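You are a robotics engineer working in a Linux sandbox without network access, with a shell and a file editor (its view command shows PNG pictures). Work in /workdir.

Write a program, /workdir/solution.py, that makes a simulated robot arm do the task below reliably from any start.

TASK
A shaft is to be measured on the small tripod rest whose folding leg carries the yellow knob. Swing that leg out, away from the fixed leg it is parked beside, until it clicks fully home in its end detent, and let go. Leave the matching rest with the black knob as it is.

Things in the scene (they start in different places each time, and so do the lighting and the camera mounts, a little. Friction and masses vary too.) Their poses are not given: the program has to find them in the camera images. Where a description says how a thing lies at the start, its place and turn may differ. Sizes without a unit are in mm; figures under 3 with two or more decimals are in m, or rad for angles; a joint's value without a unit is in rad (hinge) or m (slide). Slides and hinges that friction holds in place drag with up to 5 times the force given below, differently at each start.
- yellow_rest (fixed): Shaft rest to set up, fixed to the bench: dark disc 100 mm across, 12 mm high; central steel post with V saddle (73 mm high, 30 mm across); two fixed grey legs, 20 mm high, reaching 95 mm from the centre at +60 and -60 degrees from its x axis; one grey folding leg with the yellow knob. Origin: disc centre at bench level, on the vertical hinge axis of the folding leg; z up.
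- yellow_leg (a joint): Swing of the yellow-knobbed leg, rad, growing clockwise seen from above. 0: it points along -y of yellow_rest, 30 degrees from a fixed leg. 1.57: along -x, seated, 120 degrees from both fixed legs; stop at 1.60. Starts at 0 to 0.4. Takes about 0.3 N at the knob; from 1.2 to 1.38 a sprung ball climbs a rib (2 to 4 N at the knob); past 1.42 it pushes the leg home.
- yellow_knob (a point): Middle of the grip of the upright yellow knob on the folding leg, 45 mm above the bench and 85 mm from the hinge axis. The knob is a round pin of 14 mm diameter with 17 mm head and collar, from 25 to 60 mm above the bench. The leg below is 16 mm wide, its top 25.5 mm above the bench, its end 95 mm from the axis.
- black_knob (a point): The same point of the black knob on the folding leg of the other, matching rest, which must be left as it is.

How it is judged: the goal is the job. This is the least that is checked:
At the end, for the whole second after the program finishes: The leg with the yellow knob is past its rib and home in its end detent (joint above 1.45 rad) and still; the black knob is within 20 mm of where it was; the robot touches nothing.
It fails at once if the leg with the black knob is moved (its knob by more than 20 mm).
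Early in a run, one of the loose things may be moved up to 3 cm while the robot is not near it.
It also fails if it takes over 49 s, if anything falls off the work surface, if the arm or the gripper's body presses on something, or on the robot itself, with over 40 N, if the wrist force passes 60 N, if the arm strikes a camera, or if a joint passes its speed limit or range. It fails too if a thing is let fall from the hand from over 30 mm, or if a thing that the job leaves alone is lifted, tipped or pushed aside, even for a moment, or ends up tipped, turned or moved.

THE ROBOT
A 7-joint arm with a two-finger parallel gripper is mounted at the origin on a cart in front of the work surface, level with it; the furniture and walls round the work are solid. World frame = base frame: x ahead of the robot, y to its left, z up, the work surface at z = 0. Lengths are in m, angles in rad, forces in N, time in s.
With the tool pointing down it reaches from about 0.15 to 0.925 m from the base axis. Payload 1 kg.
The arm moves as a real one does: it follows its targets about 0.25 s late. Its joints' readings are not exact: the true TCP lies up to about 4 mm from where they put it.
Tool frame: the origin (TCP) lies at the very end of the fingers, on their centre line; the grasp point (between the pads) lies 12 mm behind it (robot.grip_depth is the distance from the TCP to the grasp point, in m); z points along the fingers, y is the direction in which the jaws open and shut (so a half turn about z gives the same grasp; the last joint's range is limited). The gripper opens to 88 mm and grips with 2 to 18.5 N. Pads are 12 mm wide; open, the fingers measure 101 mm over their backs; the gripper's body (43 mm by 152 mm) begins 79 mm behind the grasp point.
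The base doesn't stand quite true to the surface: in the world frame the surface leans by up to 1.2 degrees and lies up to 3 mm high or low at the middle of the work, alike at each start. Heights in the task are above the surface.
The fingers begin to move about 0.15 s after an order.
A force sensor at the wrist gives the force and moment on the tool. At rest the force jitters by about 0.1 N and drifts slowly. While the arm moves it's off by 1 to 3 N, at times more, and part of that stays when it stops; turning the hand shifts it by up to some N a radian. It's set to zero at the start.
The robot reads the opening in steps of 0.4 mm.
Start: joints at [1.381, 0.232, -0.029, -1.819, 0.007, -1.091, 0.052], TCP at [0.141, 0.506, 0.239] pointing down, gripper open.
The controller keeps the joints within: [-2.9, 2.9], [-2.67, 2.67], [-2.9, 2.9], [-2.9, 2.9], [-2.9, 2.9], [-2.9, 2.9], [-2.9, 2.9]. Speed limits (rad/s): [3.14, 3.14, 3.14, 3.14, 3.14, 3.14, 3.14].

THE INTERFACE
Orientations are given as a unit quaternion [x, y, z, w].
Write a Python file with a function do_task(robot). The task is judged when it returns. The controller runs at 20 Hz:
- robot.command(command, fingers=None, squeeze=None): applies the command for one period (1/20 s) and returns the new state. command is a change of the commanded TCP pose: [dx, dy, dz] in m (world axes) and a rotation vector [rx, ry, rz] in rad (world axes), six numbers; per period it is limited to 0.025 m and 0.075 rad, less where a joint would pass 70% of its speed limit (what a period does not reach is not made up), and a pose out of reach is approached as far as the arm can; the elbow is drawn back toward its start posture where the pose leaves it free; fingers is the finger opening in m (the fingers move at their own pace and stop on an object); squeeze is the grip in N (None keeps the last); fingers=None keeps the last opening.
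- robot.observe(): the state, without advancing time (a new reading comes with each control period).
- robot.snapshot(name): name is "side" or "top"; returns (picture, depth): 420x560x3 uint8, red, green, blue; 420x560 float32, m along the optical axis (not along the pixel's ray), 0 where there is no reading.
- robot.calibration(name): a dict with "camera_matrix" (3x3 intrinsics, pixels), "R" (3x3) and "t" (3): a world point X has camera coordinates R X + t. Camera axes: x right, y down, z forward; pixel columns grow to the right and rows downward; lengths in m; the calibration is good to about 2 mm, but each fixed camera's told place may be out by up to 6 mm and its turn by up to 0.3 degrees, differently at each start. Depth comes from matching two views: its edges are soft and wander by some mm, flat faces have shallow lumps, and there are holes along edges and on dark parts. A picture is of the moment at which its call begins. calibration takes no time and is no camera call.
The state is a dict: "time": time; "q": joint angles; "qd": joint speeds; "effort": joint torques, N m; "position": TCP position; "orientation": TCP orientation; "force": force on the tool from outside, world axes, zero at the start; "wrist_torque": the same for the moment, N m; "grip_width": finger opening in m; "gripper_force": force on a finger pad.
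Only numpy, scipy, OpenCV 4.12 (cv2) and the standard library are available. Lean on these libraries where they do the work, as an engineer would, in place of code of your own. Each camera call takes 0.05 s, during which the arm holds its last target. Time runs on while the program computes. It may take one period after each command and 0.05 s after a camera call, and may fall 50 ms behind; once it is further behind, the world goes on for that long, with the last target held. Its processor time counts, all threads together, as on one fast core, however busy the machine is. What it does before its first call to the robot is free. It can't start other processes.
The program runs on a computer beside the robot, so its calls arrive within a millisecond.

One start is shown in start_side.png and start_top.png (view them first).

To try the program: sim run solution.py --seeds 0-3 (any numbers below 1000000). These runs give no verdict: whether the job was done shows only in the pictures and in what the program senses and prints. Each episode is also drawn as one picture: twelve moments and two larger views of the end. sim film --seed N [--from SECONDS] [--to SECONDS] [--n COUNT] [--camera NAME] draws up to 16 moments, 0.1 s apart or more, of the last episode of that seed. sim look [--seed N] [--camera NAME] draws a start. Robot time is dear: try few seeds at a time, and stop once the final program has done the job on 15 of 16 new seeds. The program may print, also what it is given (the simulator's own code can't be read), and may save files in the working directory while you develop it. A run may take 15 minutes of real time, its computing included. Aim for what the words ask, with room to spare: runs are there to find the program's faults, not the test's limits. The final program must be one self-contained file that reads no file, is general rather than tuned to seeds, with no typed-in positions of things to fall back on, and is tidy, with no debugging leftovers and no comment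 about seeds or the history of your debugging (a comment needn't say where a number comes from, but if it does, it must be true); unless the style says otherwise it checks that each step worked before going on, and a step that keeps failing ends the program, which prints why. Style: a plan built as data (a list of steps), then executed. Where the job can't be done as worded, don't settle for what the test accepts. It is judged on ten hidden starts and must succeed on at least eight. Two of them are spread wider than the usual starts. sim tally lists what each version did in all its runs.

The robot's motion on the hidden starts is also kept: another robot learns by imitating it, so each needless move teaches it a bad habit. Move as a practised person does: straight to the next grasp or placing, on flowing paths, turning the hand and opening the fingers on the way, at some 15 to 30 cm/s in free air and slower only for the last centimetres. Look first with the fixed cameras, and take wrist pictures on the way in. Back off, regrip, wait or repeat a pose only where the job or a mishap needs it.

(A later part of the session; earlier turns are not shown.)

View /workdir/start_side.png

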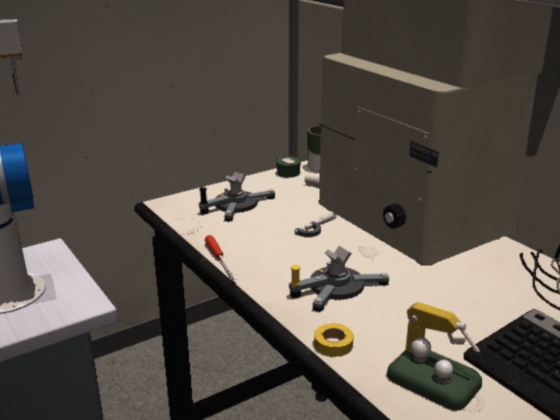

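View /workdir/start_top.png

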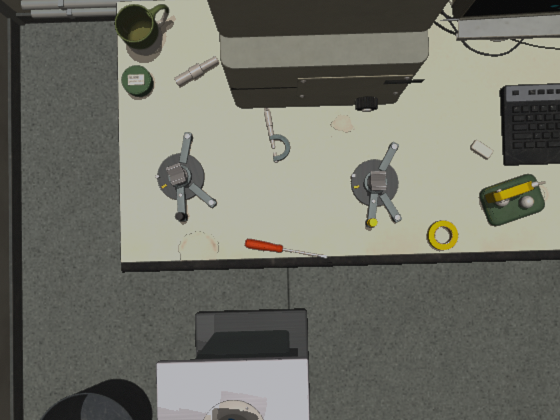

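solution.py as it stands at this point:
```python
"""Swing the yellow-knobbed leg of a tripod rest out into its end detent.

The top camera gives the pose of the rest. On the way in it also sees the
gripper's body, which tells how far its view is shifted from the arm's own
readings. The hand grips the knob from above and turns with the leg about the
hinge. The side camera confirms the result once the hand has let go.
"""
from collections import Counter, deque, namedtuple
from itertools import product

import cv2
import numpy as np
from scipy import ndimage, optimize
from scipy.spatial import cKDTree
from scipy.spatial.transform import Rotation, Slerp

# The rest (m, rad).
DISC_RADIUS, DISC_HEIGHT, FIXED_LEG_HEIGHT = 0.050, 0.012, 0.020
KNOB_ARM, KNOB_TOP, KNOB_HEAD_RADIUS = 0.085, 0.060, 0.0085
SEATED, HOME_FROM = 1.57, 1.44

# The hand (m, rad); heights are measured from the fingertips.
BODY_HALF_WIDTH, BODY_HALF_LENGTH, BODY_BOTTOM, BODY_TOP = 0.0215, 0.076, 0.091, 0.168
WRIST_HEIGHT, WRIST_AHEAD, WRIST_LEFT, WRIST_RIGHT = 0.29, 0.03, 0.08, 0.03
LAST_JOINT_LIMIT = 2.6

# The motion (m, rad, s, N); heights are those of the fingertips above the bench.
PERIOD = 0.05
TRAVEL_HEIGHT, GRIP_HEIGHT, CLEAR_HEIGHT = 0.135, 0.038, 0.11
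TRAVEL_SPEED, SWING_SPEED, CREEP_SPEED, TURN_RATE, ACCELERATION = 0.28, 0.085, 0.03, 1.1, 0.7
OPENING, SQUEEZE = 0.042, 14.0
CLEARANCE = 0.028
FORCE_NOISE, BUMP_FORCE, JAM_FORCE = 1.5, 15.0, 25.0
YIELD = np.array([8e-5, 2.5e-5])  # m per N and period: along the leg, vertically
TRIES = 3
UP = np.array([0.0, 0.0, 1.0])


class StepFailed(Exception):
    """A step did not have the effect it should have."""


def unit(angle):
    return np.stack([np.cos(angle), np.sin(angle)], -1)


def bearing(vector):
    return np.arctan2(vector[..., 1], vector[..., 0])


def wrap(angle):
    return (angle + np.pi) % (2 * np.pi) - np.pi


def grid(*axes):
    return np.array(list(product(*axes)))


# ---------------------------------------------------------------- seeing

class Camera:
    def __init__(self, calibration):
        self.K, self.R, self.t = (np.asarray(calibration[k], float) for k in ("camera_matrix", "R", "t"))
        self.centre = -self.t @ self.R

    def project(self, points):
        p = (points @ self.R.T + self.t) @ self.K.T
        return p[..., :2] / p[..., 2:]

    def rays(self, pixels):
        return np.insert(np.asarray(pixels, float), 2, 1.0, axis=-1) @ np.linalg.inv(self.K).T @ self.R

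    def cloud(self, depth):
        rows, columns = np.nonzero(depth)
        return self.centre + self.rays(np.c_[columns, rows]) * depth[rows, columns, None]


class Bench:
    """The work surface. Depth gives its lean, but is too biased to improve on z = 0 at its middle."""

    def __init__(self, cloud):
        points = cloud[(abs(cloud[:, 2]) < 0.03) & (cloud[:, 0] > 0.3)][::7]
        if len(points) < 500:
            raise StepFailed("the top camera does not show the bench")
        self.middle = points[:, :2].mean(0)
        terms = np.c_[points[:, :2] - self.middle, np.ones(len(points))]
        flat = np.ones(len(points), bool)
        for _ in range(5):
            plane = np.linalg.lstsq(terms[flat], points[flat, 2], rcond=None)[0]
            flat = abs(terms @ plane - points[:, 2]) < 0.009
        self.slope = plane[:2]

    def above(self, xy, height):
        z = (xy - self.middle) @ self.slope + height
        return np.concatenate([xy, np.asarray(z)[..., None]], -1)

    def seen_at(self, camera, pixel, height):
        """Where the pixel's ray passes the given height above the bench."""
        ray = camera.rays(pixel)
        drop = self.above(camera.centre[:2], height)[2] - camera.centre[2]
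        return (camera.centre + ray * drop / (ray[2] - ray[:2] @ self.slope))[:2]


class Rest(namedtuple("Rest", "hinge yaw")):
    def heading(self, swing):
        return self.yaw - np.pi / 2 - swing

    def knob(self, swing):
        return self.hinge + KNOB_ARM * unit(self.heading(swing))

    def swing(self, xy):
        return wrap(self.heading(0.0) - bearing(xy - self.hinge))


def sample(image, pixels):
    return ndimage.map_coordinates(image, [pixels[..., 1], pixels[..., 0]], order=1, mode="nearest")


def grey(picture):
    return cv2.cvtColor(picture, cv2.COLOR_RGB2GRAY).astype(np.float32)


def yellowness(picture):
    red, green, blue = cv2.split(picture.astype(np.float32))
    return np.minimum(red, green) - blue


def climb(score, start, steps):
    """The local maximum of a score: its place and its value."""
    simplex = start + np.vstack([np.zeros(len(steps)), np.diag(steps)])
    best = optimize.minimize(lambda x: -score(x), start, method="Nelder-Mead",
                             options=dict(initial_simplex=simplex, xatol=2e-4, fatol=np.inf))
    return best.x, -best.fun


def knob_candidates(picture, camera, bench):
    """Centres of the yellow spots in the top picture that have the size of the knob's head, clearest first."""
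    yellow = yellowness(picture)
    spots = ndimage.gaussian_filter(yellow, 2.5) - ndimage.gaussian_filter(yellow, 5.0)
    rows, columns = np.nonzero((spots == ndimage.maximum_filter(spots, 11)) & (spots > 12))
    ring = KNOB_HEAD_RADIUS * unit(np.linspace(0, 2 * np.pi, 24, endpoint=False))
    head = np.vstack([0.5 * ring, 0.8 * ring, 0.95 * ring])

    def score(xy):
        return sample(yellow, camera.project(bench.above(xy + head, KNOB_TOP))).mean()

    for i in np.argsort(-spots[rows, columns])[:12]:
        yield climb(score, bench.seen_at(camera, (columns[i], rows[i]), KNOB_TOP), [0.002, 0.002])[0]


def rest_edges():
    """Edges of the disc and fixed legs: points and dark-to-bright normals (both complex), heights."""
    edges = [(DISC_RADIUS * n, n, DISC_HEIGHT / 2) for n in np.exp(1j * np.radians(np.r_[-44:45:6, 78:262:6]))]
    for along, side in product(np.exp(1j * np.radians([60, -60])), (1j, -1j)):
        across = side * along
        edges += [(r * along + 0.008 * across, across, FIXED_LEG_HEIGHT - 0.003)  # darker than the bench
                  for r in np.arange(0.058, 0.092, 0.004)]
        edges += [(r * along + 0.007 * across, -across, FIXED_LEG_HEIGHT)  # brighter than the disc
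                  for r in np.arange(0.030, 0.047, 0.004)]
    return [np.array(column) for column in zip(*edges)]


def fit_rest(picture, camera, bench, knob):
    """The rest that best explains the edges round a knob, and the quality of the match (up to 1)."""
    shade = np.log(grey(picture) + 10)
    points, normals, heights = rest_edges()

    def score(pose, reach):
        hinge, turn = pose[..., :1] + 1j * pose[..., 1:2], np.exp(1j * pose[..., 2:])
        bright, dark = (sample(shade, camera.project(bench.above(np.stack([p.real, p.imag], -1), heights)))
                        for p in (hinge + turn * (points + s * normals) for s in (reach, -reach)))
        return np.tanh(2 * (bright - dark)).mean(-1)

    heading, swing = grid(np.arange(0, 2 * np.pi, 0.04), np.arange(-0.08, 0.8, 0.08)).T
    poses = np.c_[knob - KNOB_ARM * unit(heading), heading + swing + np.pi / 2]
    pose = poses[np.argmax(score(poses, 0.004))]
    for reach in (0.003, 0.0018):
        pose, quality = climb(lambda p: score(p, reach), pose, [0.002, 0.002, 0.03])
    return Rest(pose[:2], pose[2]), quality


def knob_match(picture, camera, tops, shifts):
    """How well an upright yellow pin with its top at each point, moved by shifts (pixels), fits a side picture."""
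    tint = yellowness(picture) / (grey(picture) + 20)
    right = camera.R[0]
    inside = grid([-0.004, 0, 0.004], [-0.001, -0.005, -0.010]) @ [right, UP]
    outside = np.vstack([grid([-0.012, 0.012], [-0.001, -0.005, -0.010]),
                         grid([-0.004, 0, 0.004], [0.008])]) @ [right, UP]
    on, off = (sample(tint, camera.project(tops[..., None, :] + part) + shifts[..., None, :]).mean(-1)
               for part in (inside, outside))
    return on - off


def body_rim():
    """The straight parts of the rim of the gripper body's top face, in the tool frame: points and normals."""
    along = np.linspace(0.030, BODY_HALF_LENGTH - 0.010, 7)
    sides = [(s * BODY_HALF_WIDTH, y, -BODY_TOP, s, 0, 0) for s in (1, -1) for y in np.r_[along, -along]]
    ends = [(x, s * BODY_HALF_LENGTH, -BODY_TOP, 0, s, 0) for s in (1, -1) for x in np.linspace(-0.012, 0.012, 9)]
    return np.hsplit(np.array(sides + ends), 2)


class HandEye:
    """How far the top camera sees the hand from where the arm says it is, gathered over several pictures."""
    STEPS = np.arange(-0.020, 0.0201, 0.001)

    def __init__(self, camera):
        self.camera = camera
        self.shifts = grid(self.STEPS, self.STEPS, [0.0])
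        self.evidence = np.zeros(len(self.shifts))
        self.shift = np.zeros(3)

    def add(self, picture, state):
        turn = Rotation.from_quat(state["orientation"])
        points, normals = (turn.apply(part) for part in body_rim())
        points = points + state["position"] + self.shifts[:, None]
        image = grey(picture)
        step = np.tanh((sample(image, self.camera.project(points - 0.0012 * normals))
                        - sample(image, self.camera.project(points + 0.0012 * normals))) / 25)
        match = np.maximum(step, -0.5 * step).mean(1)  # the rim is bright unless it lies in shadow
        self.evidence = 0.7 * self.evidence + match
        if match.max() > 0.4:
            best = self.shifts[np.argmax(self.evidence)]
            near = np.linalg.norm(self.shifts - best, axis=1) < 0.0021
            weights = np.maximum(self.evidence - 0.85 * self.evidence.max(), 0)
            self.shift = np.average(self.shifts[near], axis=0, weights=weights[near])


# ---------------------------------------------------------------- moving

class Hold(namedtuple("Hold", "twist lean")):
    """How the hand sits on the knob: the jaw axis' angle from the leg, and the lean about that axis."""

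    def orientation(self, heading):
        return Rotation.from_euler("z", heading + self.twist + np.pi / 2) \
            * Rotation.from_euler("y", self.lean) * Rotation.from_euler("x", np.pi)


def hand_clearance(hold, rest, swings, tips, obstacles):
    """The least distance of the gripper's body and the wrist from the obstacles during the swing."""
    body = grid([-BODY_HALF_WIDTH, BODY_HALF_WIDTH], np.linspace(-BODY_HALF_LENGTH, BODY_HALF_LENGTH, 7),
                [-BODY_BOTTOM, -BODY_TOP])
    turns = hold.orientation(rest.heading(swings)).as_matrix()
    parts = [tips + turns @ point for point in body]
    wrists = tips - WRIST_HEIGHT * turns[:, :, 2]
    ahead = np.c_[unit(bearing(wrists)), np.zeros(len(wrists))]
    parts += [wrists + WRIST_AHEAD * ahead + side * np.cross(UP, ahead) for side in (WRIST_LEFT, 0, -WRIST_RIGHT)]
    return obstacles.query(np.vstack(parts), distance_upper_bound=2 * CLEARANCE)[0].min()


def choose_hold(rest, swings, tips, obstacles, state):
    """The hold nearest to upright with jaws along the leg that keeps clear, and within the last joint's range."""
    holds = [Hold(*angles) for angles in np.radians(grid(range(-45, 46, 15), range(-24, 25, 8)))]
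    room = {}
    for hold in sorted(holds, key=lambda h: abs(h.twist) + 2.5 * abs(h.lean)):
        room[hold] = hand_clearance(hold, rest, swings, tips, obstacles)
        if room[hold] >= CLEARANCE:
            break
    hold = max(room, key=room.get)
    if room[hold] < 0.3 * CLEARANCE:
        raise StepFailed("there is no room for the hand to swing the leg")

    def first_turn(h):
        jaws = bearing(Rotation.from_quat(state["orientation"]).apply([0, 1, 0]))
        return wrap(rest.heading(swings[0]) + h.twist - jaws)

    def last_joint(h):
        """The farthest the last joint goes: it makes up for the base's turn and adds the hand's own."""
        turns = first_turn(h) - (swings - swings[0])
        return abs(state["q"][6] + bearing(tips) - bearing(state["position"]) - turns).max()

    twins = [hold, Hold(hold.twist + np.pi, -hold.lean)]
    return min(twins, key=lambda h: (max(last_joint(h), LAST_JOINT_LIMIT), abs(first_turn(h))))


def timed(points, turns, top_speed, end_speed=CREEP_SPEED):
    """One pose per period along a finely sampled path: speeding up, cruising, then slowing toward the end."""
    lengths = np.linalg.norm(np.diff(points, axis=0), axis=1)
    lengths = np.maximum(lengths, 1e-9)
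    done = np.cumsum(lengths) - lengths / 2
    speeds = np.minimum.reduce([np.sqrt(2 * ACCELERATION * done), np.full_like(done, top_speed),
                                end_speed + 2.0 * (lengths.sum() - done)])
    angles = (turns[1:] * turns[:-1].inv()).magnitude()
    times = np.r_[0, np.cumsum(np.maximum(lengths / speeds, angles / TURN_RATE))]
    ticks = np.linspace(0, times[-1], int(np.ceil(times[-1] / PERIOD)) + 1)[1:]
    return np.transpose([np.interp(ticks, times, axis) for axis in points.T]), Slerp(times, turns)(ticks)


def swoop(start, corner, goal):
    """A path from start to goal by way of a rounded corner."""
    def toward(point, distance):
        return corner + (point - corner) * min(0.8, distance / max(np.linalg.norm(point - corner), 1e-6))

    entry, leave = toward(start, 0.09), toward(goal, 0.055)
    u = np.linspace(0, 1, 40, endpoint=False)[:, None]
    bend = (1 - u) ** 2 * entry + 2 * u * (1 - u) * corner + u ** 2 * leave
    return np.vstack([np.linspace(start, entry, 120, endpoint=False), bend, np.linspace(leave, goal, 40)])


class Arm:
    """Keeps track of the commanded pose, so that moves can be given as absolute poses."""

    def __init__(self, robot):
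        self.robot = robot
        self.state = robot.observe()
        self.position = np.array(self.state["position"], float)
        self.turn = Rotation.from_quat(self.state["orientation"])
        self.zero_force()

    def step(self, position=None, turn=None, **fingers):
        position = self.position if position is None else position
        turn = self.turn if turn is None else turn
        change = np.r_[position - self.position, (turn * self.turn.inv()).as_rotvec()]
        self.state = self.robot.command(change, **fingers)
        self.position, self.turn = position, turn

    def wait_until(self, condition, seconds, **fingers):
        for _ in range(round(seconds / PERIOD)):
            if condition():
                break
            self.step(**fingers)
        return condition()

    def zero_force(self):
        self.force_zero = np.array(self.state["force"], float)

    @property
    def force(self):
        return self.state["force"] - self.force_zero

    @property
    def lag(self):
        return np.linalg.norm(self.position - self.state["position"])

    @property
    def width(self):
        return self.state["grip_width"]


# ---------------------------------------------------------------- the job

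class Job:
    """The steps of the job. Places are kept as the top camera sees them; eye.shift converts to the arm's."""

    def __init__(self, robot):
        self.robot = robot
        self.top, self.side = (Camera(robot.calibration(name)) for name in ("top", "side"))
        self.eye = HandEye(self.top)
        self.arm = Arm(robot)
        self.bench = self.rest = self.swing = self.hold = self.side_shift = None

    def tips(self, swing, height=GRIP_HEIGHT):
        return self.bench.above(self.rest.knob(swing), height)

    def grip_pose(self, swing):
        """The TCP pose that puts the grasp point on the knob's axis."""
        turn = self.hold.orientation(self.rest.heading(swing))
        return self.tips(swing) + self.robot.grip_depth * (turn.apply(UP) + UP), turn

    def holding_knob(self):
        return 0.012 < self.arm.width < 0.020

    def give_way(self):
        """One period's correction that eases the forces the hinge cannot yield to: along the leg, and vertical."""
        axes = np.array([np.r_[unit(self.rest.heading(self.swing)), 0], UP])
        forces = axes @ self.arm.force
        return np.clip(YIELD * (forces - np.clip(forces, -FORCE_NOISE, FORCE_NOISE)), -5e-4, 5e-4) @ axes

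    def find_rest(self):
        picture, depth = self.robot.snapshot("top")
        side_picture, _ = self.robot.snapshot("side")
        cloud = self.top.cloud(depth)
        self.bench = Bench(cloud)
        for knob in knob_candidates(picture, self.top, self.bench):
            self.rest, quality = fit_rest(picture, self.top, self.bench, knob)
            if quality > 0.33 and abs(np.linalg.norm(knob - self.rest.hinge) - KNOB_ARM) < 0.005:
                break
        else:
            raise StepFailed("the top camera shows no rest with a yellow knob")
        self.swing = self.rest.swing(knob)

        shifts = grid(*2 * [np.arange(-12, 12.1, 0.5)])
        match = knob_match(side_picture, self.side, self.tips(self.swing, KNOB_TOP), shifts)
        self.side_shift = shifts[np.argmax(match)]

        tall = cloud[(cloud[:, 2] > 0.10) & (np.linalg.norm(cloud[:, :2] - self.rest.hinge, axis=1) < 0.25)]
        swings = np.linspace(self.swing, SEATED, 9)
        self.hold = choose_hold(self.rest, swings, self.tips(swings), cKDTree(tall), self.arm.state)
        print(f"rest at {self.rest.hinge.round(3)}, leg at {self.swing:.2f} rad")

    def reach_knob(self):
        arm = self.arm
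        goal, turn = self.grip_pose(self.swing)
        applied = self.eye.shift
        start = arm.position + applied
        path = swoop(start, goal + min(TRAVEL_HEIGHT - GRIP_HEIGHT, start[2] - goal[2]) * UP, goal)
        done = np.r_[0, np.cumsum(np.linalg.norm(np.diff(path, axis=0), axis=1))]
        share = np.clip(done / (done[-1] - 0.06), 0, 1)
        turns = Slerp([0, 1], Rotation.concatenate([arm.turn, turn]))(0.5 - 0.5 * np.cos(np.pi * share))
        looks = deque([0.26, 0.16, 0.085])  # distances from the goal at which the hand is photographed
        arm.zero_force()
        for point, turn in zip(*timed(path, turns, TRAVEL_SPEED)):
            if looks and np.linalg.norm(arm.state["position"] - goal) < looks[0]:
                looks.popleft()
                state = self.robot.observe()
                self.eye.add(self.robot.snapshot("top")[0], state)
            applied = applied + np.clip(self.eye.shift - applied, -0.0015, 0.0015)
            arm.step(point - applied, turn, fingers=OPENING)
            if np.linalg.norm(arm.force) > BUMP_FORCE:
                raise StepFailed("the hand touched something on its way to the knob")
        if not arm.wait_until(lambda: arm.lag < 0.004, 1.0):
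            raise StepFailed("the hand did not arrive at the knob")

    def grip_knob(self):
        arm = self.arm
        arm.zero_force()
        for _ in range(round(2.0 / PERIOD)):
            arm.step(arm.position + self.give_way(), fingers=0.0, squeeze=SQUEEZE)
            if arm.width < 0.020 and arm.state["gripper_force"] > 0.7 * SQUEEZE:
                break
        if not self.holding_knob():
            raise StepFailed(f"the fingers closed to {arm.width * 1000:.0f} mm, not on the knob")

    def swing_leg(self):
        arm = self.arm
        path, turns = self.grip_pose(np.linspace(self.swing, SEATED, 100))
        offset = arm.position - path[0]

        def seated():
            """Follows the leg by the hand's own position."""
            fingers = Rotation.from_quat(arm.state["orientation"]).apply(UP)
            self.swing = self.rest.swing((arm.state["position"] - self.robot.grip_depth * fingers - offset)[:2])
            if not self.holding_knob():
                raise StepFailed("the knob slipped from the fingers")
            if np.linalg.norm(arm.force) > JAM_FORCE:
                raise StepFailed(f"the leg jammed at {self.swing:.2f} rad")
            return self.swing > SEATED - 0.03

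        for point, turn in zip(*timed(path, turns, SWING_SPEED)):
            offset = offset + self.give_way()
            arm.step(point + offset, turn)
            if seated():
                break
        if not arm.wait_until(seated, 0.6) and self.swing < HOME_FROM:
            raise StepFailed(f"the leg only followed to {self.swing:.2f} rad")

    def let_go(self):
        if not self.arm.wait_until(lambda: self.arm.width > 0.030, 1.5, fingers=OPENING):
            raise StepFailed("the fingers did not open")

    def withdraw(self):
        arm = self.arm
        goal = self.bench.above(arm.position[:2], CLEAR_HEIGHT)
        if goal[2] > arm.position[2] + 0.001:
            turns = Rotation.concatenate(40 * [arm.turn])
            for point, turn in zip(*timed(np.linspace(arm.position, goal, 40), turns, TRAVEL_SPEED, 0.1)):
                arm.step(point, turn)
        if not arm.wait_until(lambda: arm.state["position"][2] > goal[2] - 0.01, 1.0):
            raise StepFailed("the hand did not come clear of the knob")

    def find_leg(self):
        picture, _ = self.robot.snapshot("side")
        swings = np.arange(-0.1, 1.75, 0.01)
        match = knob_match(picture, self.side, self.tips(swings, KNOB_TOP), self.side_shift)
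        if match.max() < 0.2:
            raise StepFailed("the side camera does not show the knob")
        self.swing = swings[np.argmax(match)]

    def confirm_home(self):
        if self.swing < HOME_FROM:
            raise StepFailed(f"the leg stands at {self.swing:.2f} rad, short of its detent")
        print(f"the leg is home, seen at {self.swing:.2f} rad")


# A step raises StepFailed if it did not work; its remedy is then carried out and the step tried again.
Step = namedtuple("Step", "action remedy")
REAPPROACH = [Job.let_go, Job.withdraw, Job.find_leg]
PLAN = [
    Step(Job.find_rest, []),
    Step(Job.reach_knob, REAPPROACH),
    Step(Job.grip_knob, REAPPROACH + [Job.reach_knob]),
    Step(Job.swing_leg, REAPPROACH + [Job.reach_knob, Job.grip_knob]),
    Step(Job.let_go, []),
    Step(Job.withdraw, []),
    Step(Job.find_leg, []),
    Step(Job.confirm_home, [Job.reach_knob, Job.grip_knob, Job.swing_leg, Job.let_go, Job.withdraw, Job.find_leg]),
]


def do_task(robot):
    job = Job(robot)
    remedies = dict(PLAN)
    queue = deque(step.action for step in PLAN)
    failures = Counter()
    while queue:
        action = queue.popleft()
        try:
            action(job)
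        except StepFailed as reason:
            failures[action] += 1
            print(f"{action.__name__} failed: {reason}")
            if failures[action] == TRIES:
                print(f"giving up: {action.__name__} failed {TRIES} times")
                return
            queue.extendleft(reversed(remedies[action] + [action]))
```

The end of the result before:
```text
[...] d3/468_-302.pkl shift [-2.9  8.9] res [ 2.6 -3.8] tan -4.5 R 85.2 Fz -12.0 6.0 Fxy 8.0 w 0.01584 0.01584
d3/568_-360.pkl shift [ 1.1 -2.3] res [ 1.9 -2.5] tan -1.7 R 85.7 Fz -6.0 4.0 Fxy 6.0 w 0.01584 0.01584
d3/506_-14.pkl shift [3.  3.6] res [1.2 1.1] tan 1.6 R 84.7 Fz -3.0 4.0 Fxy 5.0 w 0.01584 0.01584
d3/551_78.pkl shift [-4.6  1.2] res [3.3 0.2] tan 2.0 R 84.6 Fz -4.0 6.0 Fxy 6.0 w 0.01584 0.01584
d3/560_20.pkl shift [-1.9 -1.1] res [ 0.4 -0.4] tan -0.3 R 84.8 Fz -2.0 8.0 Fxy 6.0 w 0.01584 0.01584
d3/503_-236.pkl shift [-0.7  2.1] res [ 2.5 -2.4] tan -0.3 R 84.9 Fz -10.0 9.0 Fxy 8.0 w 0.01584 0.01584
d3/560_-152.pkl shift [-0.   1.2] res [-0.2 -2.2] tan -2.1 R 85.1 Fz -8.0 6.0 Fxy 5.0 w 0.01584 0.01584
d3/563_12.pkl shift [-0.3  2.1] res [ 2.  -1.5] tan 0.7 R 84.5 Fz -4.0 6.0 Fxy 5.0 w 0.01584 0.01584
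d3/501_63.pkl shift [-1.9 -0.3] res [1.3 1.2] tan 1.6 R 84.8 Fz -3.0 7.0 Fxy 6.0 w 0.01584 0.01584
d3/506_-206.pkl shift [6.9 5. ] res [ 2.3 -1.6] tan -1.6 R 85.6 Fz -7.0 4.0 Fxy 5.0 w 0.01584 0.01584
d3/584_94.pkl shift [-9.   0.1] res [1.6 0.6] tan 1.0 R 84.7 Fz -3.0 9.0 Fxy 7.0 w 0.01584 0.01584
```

```bash
cd /workdir; sed -i 's/quality > 0.33/quality > 0.38/' solution.py
(cat solution.py; cat <<'E'
_gp=Job.grip_pose;_n=[0]
def gp(self,sw):
    p,t=_gp(self,sw);_n[0]+=1
    return (p+.019*np.r_[unit(self.rest.heading(sw)-np.pi/2),0] if _n[0]==1 else p),t
Job.grip_pose=gp
E
) > f1.py
(cat solution.py; cat <<'E'
_sw=Job.swing_leg;_n=[0]
def sw(self):
    global SEATED,HOME_FROM
    _n[0]+=1
    if _n[0]==1: SEATED,HOME_FROM=1.1,.9
    _sw(self);SEATED,HOME_FROM=1.57,1.44
PLAN[3]=Step(sw,[]);PLAN.append(Step(Job.swing_leg,[]))
_d=dict(PLAN);PLAN.pop()
import builtins
dict=lambda *a,**k:_d if a and a[0] is PLAN else builtins.dict(*a,**k)
E
) > f2.py
(cat solution.py; echo "choose_hold=lambda *a:Hold(*np.radians([225,-24]))") > f3.py
sim run f1.py --seeds 12; sim run f2.py --seeds 13; sim run f3.py --seeds 7
```

```text
seed 12: ran (13.65 s)
  peaks (forces smoothed over 0.04 s; joint_speed as a share of its limit): {'wrist_N': 6.12, 'joint_speed': 0.39}
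  printed:
    rest at [ 0.453 -0.272], leg at 0.33 rad
    grip_knob failed: the fingers closed to 0 mm, not on the knob
    the leg is home, seen at 1.53 rad
seed 12 drawn, picture: /workdir/pics/film_33_12.png
1 run
seed 13: ran (12.15 s)
  peaks (forces smoothed over 0.04 s; joint_speed as a share of its limit): {'wrist_N': 8.67, 'joint_speed': 0.28}
  printed:
    rest at [ 0.58  -0.146], leg at 0.38 rad
    confirm_home failed: the leg stands at 1.10 rad, short of its detent
    the leg is home, seen at 1.56 rad
seed 13 drawn, picture: /workdir/pics/film_34_13.png
1 run
seed 7: ran (8.85 s)
  peaks (forces smoothed over 0.04 s; joint_speed as a share of its limit): {'wrist_N': 4.69, 'joint_speed': 0.53}
  printed:
    rest at [ 0.56  -0.153], leg at 0.17 rad
    the leg is home, seen at 1.55 rad
seed 7 drawn, picture: /workdir/pics/film_35_7.png
1 run
```

View /workdir/pics/film_35_7.png

```bash
cd /workdir; sim run solution.py --seeds 100-107 | grep -v printed
```

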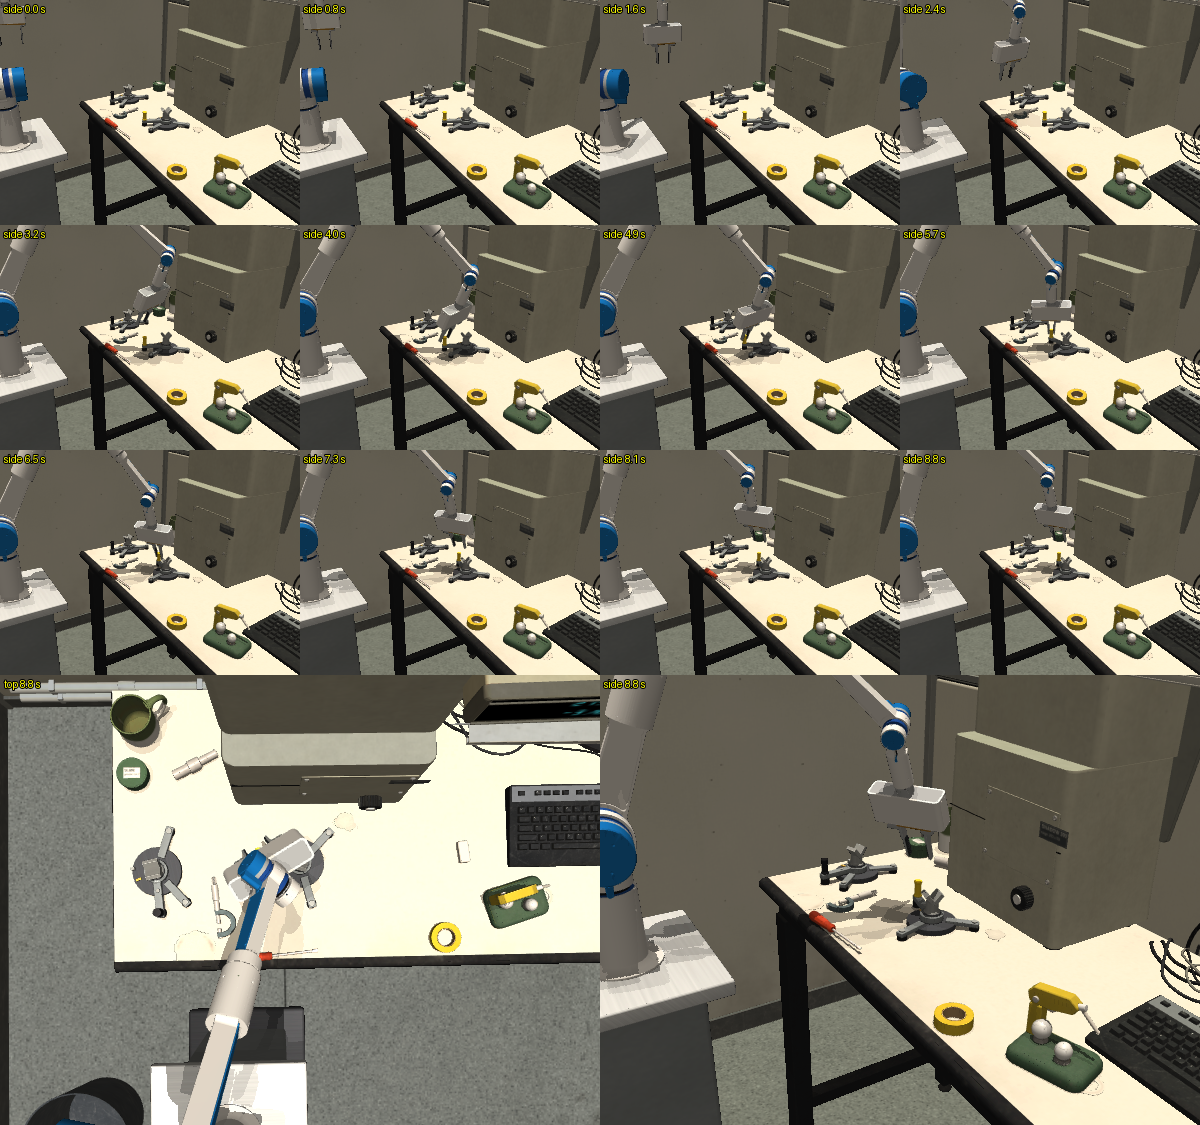

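```text
seed 100: ran (8.45 s)
  peaks (forces smoothed over 0.04 s; joint_speed as a share of its limit): {'wrist_N': 8.1, 'joint_speed': 0.3}
    rest at [0.522 0.038], leg at 0.08 rad
    the leg is home, seen at 1.56 rad
seed 101: ran (9.22 s, 0.07 s of it while the program computed)
  peaks (forces smoothed over 0.04 s; joint_speed as a share of its limit): {'wrist_N': 6.29, 'joint_speed': 0.43}
    rest at [ 0.52  -0.153], leg at 0.07 rad
    the leg is home, seen at 1.56 rad
seed 102: ran (8.25 s)
  peaks (forces smoothed over 0.04 s; joint_speed as a share of its limit): {'wrist_N': 7.96, 'joint_speed': 0.32}
    rest at [0.547 0.146], leg at 0.09 rad
    the leg is home, seen at 1.57 rad
seed 103: ran (9.5 s)
  peaks (forces smoothed over 0.04 s; joint_speed as a share of its limit): {'wrist_N': 9.31, 'joint_speed': 0.37}
    rest at [ 0.546 -0.288], leg at 0.16 rad
    the leg is home, seen at 1.55 rad
seed 104: ran (8.2 s)
  peaks (forces smoothed over 0.04 s; joint_speed as a share of its limit): {'wrist_N': 7.71, 'joint_speed': 0.28}
    rest at [0.616 0.109], leg at 0.31 rad
    the leg is home, seen at 1.55 rad
seed 105: ran (8.4 s)
  peaks (forces smoothed over 0.04 s; joint_speed as a share of its limit): {'wrist_N': 7.36, 'joint_speed': 0.31}
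    rest at [0.514 0.06 ], leg at 0.10 rad
    the leg is home, seen at 1.59 rad
seed 106: ran (9.5 s)
  peaks (forces smoothed over 0.04 s; joint_speed as a share of its limit): {'wrist_N': 9.01, 'joint_speed': 0.31}
    rest at [ 0.56  -0.288], leg at 0.06 rad
    the leg is home, seen at 1.56 rad
seed 107: ran (8.52 s, 0.07 s of it while the program computed)
  peaks (forces smoothed over 0.04 s; joint_speed as a share of its limit): {'wrist_N': 7.89, 'joint_speed': 0.31}
    rest at [0.55 0.01], leg at 0.29 rad
    the leg is home, seen at 1.59 rad
seed 100 drawn, picture: /workdir/pics/film_43_100.png
seed 101 drawn, picture: /workdir/pics/film_43_101.png
seed 102 drawn, picture: /workdir/pics/film_43_102.png
seed 103 drawn, picture: /workdir/pics/film_43_103.png
seed 104 drawn, picture: /workdir/pics/film_43_104.png
seed 105 drawn, picture: /workdir/pics/film_43_105.png
seed 106 drawn, picture: /workdir/pics/film_43_106.png
seed 107 drawn, picture: /workdir/pics/film_43_107.png
8 run
```

```bash
cd /workdir; sim run solution.py --seeds 108-115 | grep -v -e printed -e drawn; python3 - <<'E'
import cv2,glob,numpy as np
t=[]
for s in range(100,116):
    im=cv2.imread(glob.glob(f'pics/film_*_{s}.png')[0])
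    a=cv2.resize(im[75:185,70:240],(240,155),interpolation=cv2.INTER_CUBIC)
    b=im[675+150:675+370,600+140:600+480]
    b=cv2.resize(b,(480,310));cv2.putText(b,str(s),(5,20),0,.7,(0,255,255),2)
    t.append(np.vstack([np.hstack([a,cv2.resize(im[675+70:675+320,100:490],(240,155))]),b]))
cv2.imwrite('m.png',np.vstack([np.hstack(t[i:i+4]) for i in range(0,16,4)]))
E
sim tally | tail -20; awk 'length>120' solution.py
```

View /workdir/m.png

```text
seed 108: ran (8.47 s, 0.07 s of it while the program computed)
  peaks (forces smoothed over 0.04 s; joint_speed as a share of its limit): {'wrist_N': 7.94, 'joint_speed': 0.3}
    rest at [0.561 0.036], leg at 0.24 rad
    the leg is home, seen at 1.58 rad
seed 109: ran (9.26 s, 0.11 s of it while the program computed)
  peaks (forces smoothed over 0.04 s; joint_speed as a share of its limit): {'wrist_N': 8.79, 'joint_speed': 0.31}
    rest at [ 0.525 -0.298], leg at 0.39 rad
    the leg is home, seen at 1.55 rad
seed 110: ran (9.17 s, 0.07 s of it while the program computed)
  peaks (forces smoothed over 0.04 s; joint_speed as a share of its limit): {'wrist_N': 8.51, 'joint_speed': 0.42}
    rest at [ 0.486 -0.191], leg at 0.17 rad
    the leg is home, seen at 1.52 rad
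seed 111: ran (8.45 s, 0.1 s of it while the program computed)
  peaks (forces smoothed over 0.04 s; joint_speed as a share of its limit): {'wrist_N': 8.16, 'joint_speed': 0.34}
    rest at [0.527 0.135], leg at 0.06 rad
    the leg is home, seen at 1.57 rad
seed 112: ran (7.95 s)
  peaks (forces smoothed over 0.04 s; joint_speed as a share of its limit): {'wrist_N': 5.52, 'joint_speed': 0.27}
    rest at [0.519 0.107], leg at 0.28 rad
    the leg is home, seen at 1.57 rad
seed 113: ran (8.0 s)
  peaks (forces smoothed over 0.04 s; joint_speed as a share of its limit): {'wrist_N': 8.09, 'joint_speed': 0.3}
    rest at [0.502 0.123], leg at 0.28 rad
    the leg is home, seen at 1.56 rad
seed 114: ran (9.45 s)
  peaks (forces smoothed over 0.04 s; joint_speed as a share of its limit): {'wrist_N': 6.59, 'joint_speed': 0.49}
    rest at [ 0.441 -0.291], leg at 0.03 rad
    the leg is home, seen at 1.53 rad
seed 115: ran (9.8 s)
  peaks (forces smoothed over 0.04 s; joint_speed as a share of its limit): {'wrist_N': 7.51, 'joint_speed': 0.4}
    rest at [ 0.55  -0.397], leg at 0.16 rad
    the leg is home, seen at 1.50 rad
8 run
version 1, grab.py: 16 runs, on seeds 0-15; peak wrist force 0 N, highest fall 0 mm, largest shift of a thing to be left alone 0 mm
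version 2, g2.py: 2 runs, on seeds 0-1; peak wrist force 0 N, highest fall 0 mm, largest shift of a thing to be left alone 0 mm
version 3, dbg.py: 2 runs, on seeds 0-1; peak wrist force 18 N, highest fall 0 mm, largest shift of a thing to be left alone 0 mm
version 4, dbg.py: 12 runs, on seeds 0-11; peak wrist force 15 N, highest fall 0 mm, largest shift of a thing to be left alone 0 mm
version 5, f1.py: 1 runs, on seeds 12; peak wrist force 6 N, highest fall 0 mm, largest shift of a thing to be left alone 0 mm
version 6, f2.py: 1 runs, on seeds 13; peak wrist force 9 N, highest fall 0 mm, largest shift of a thing to be left alone 0 mm
version 7, f3.py: 1 runs, on seeds 7; peak wrist force 5 N, highest fall 0 mm, largest shift of a thing to be left alone 0 mm
version 8, solution.py as it stands: 16 runs, on seeds 100-115; peak wrist force 9 N, highest fall 0 mm, largest shift of a thing to be left alone 0 mm
```

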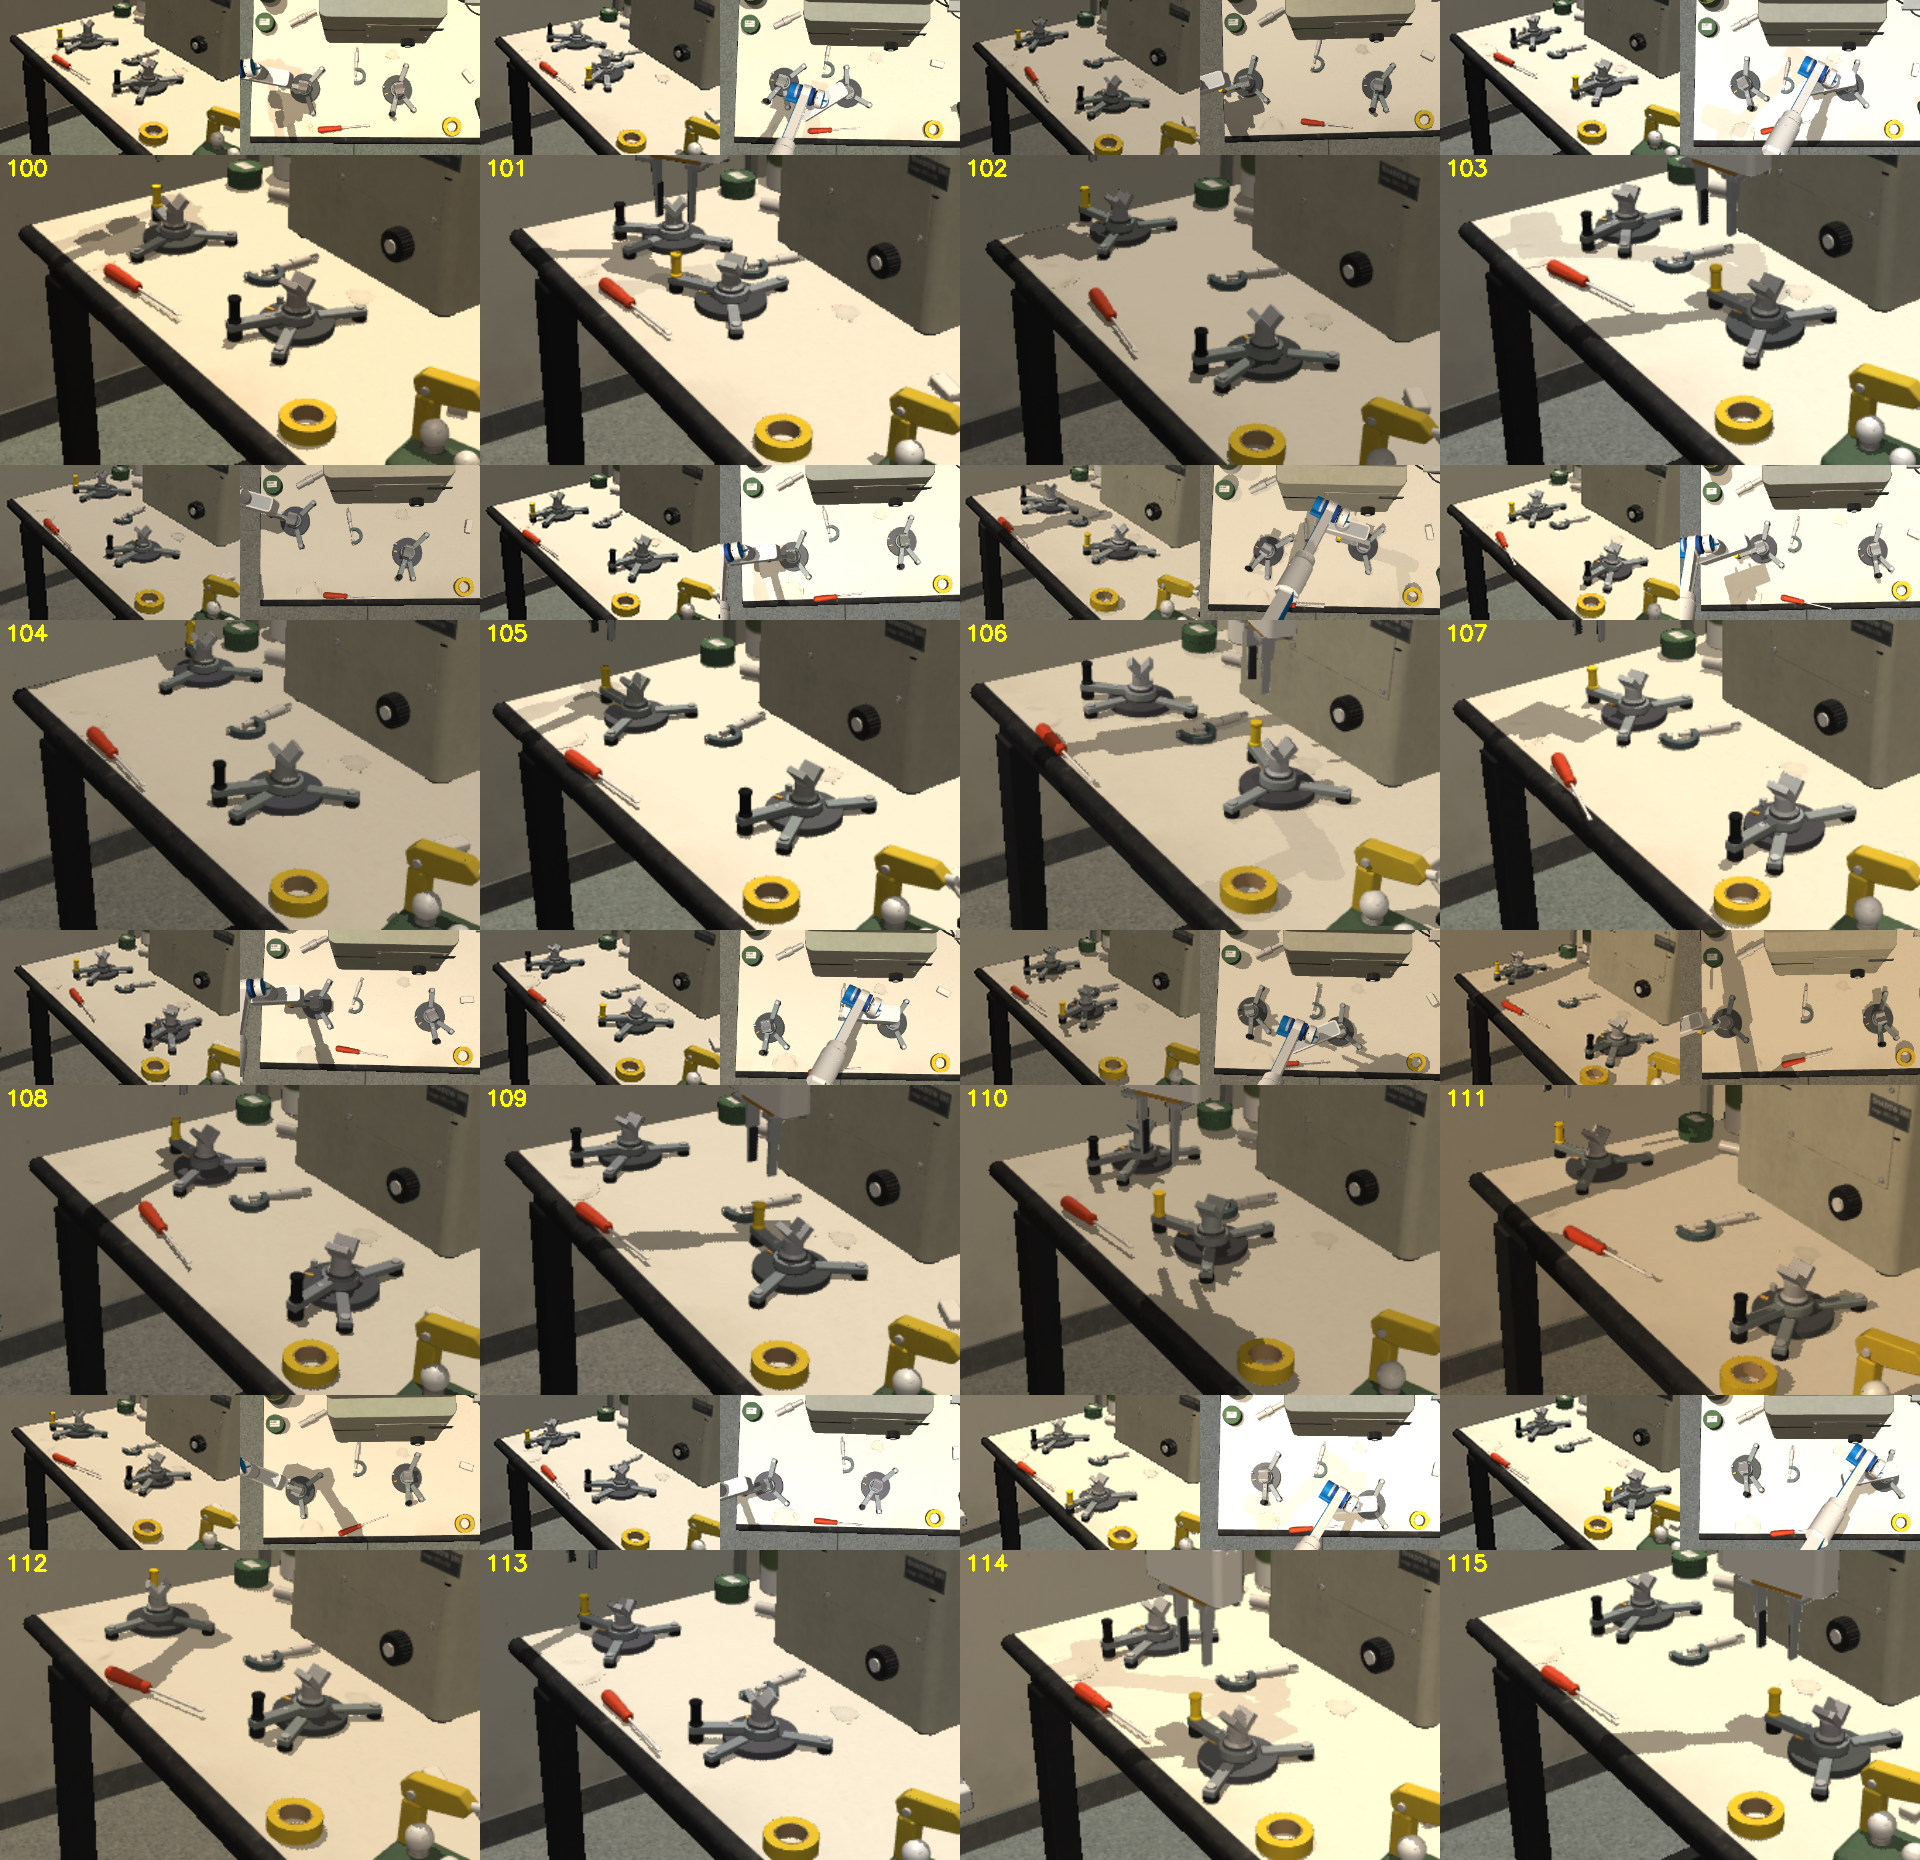

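```bash
cd /workdir; rm -rf d2 d3 data v*.py f[123].py g2.py grab.py per.py off.py res.py show*.py dbg*.py m.png m2.png __pycache__; ls; sed -n '315,480p' solution.py; grep -n -i -e seed -e debug -e 'open(' solution.py
```

```text
pics
solution.py
start_side.png
start_top.png

    def wait_until(self, condition, seconds, **fingers):
        for _ in range(round(seconds / PERIOD)):
            if condition():
                break
            self.step(**fingers)
        return condition()

    def zero_force(self):
        self.force_zero = np.array(self.state["force"], float)

    @property
    def force(self):
        return self.state["force"] - self.force_zero

    @property
    def lag(self):
        return np.linalg.norm(self.position - self.state["position"])

    @property
    def width(self):
        return self.state["grip_width"]


# ---------------------------------------------------------------- the job

class Job:
    """The steps of the job. Places are kept as the top camera sees them; eye.shift converts to the arm's."""

    def __init__(self, robot):
        self.robot = robot
        self.top, self.side = (Camera(robot.calibration(name)) for name in ("top", "side"))
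        self.eye = HandEye(self.top)
        self.arm = Arm(robot)
        self.bench = self.rest = self.swing = self.hold = self.side_shift = None

    def tips(self, swing, height=GRIP_HEIGHT):
        return self.bench.above(self.rest.knob(swing), height)

    def grip_pose(self, swing):
        """The TCP pose that puts the grasp point on the knob's axis."""
        turn = self.hold.orientation(self.rest.heading(swing))
        return self.tips(swing) + self.robot.grip_depth * (turn.apply(UP) + UP), turn

    def holding_knob(self):
        return 0.012 < self.arm.width < 0.020

    def give_way(self):
        """One period's correction that eases the forces the hinge cannot yield to: along the leg, and vertical."""
        axes = np.array([np.r_[unit(self.rest.heading(self.swing)), 0], UP])
        forces = axes @ self.arm.force
        return np.clip(YIELD * (forces - np.clip(forces, -FORCE_NOISE, FORCE_NOISE)), -5e-4, 5e-4) @ axes

    def find_rest(self):
        picture, depth = self.robot.snapshot("top")
        side_picture, _ = self.robot.snapshot("side")
        cloud = self.top.cloud(depth)
        self.bench = Bench(cloud)
        for knob in knob_candidates(picture, self.top, self.bench):
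            self.rest, quality = fit_rest(picture, self.top, self.bench, knob)
            if quality > 0.38 and abs(np.linalg.norm(knob - self.rest.hinge) - KNOB_ARM) < 0.005:
                break
        else:
            raise StepFailed("the top camera shows no rest with a yellow knob")
        self.swing = self.rest.swing(knob)

        shifts = grid(*2 * [np.arange(-12, 12.1, 0.5)])
        match = knob_match(side_picture, self.side, self.tips(self.swing, KNOB_TOP), shifts)
        self.side_shift = shifts[np.argmax(match)]

        tall = cloud[(cloud[:, 2] > 0.10) & (np.linalg.norm(cloud[:, :2] - self.rest.hinge, axis=1) < 0.25)]
        swings = np.linspace(self.swing, SEATED, 9)
        self.hold = choose_hold(self.rest, swings, self.tips(swings), cKDTree(tall), self.arm.state)
        print(f"rest at {self.rest.hinge.round(3)}, leg at {self.swing:.2f} rad")

    def reach_knob(self):
        arm = self.arm
        goal, turn = self.grip_pose(self.swing)
        applied = self.eye.shift
        start = arm.position + applied
        path = swoop(start, goal + min(TRAVEL_HEIGHT - GRIP_HEIGHT, start[2] - goal[2]) * UP, goal)
        done = np.r_[0, np.cumsum(np.linalg.norm(np.diff(path, axis=0), axis=1))]
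        share = np.clip(done / (done[-1] - 0.06), 0, 1)
        turns = Slerp([0, 1], Rotation.concatenate([arm.turn, turn]))(0.5 - 0.5 * np.cos(np.pi * share))
        looks = deque([0.26, 0.16, 0.085])  # distances from the goal at which the hand is photographed
        arm.zero_force()
        for point, turn in zip(*timed(path, turns, TRAVEL_SPEED)):
            if looks and np.linalg.norm(arm.state["position"] - goal) < looks[0]:
                looks.popleft()
                state = self.robot.observe()
                self.eye.add(self.robot.snapshot("top")[0], state)
            applied = applied + np.clip(self.eye.shift - applied, -0.0015, 0.0015)
            arm.step(point - applied, turn, fingers=OPENING)
            if np.linalg.norm(arm.force) > BUMP_FORCE:
                raise StepFailed("the hand touched something on its way to the knob")
        if not arm.wait_until(lambda: arm.lag < 0.004, 1.0):
            raise StepFailed("the hand did not arrive at the knob")

    def grip_knob(self):
        arm = self.arm
        arm.zero_force()
        for _ in range(round(2.0 / PERIOD)):
            arm.step(arm.position + self.give_way(), fingers=0.0, squeeze=SQUEEZE)
            if arm.width < 0.020 and arm.state["gripper_force"] > 0.7 * SQUEEZE:
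                break
        if not self.holding_knob():
            raise StepFailed(f"the fingers closed to {arm.width * 1000:.0f} mm, not on the knob")

    def swing_leg(self):
        arm = self.arm
        path, turns = self.grip_pose(np.linspace(self.swing, SEATED, 100))
        offset = arm.position - path[0]

        def seated():
            """Follows the leg by the hand's own position."""
            fingers = Rotation.from_quat(arm.state["orientation"]).apply(UP)
            self.swing = self.rest.swing((arm.state["position"] - self.robot.grip_depth * fingers - offset)[:2])
            if not self.holding_knob():
                raise StepFailed("the knob slipped from the fingers")
            if np.linalg.norm(arm.force) > JAM_FORCE:
                raise StepFailed(f"the leg jammed at {self.swing:.2f} rad")
            return self.swing > SEATED - 0.03

        for point, turn in zip(*timed(path, turns, SWING_SPEED)):
            offset = offset + self.give_way()
            arm.step(point + offset, turn)
            if seated():
                break
        if not arm.wait_until(seated, 0.6) and self.swing < HOME_FROM:
            raise StepFailed(f"the leg only followed to {self.swing:.2f} rad")

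    def let_go(self):
        if not self.arm.wait_until(lambda: self.arm.width > 0.030, 1.5, fingers=OPENING):
            raise StepFailed("the fingers did not open")

    def withdraw(self):
        arm = self.arm
        goal = self.bench.above(arm.position[:2], CLEAR_HEIGHT)
        if goal[2] > arm.position[2] + 0.001:
            turns = Rotation.concatenate(40 * [arm.turn])
            for point, turn in zip(*timed(np.linspace(arm.position, goal, 40), turns, TRAVEL_SPEED, 0.1)):
                arm.step(point, turn)
        if not arm.wait_until(lambda: arm.state["position"][2] > goal[2] - 0.01, 1.0):
            raise StepFailed("the hand did not come clear of the knob")

    def find_leg(self):
        picture, _ = self.robot.snapshot("side")
        swings = np.arange(-0.1, 1.75, 0.01)
        match = knob_match(picture, self.side, self.tips(swings, KNOB_TOP), self.side_shift)
        if match.max() < 0.2:
            raise StepFailed("the side camera does not show the knob")
        self.swing = swings[np.argmax(match)]

    def confirm_home(self):
        if self.swing < HOME_FROM:
            raise StepFailed(f"the leg stands at {self.swing:.2f} rad, short of its detent")
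        print(f"the leg is home, seen at {self.swing:.2f} rad")


# A step raises StepFailed if it did not work; its remedy is then carried out and the step tried again.
Step = namedtuple("Step", "action remedy")
REAPPROACH = [Job.let_go, Job.withdraw, Job.find_leg]
PLAN = [
    Step(Job.find_rest, []),
    Step(Job.reach_knob, REAPPROACH),
    Step(Job.grip_knob, REAPPROACH + [Job.reach_knob]),
```

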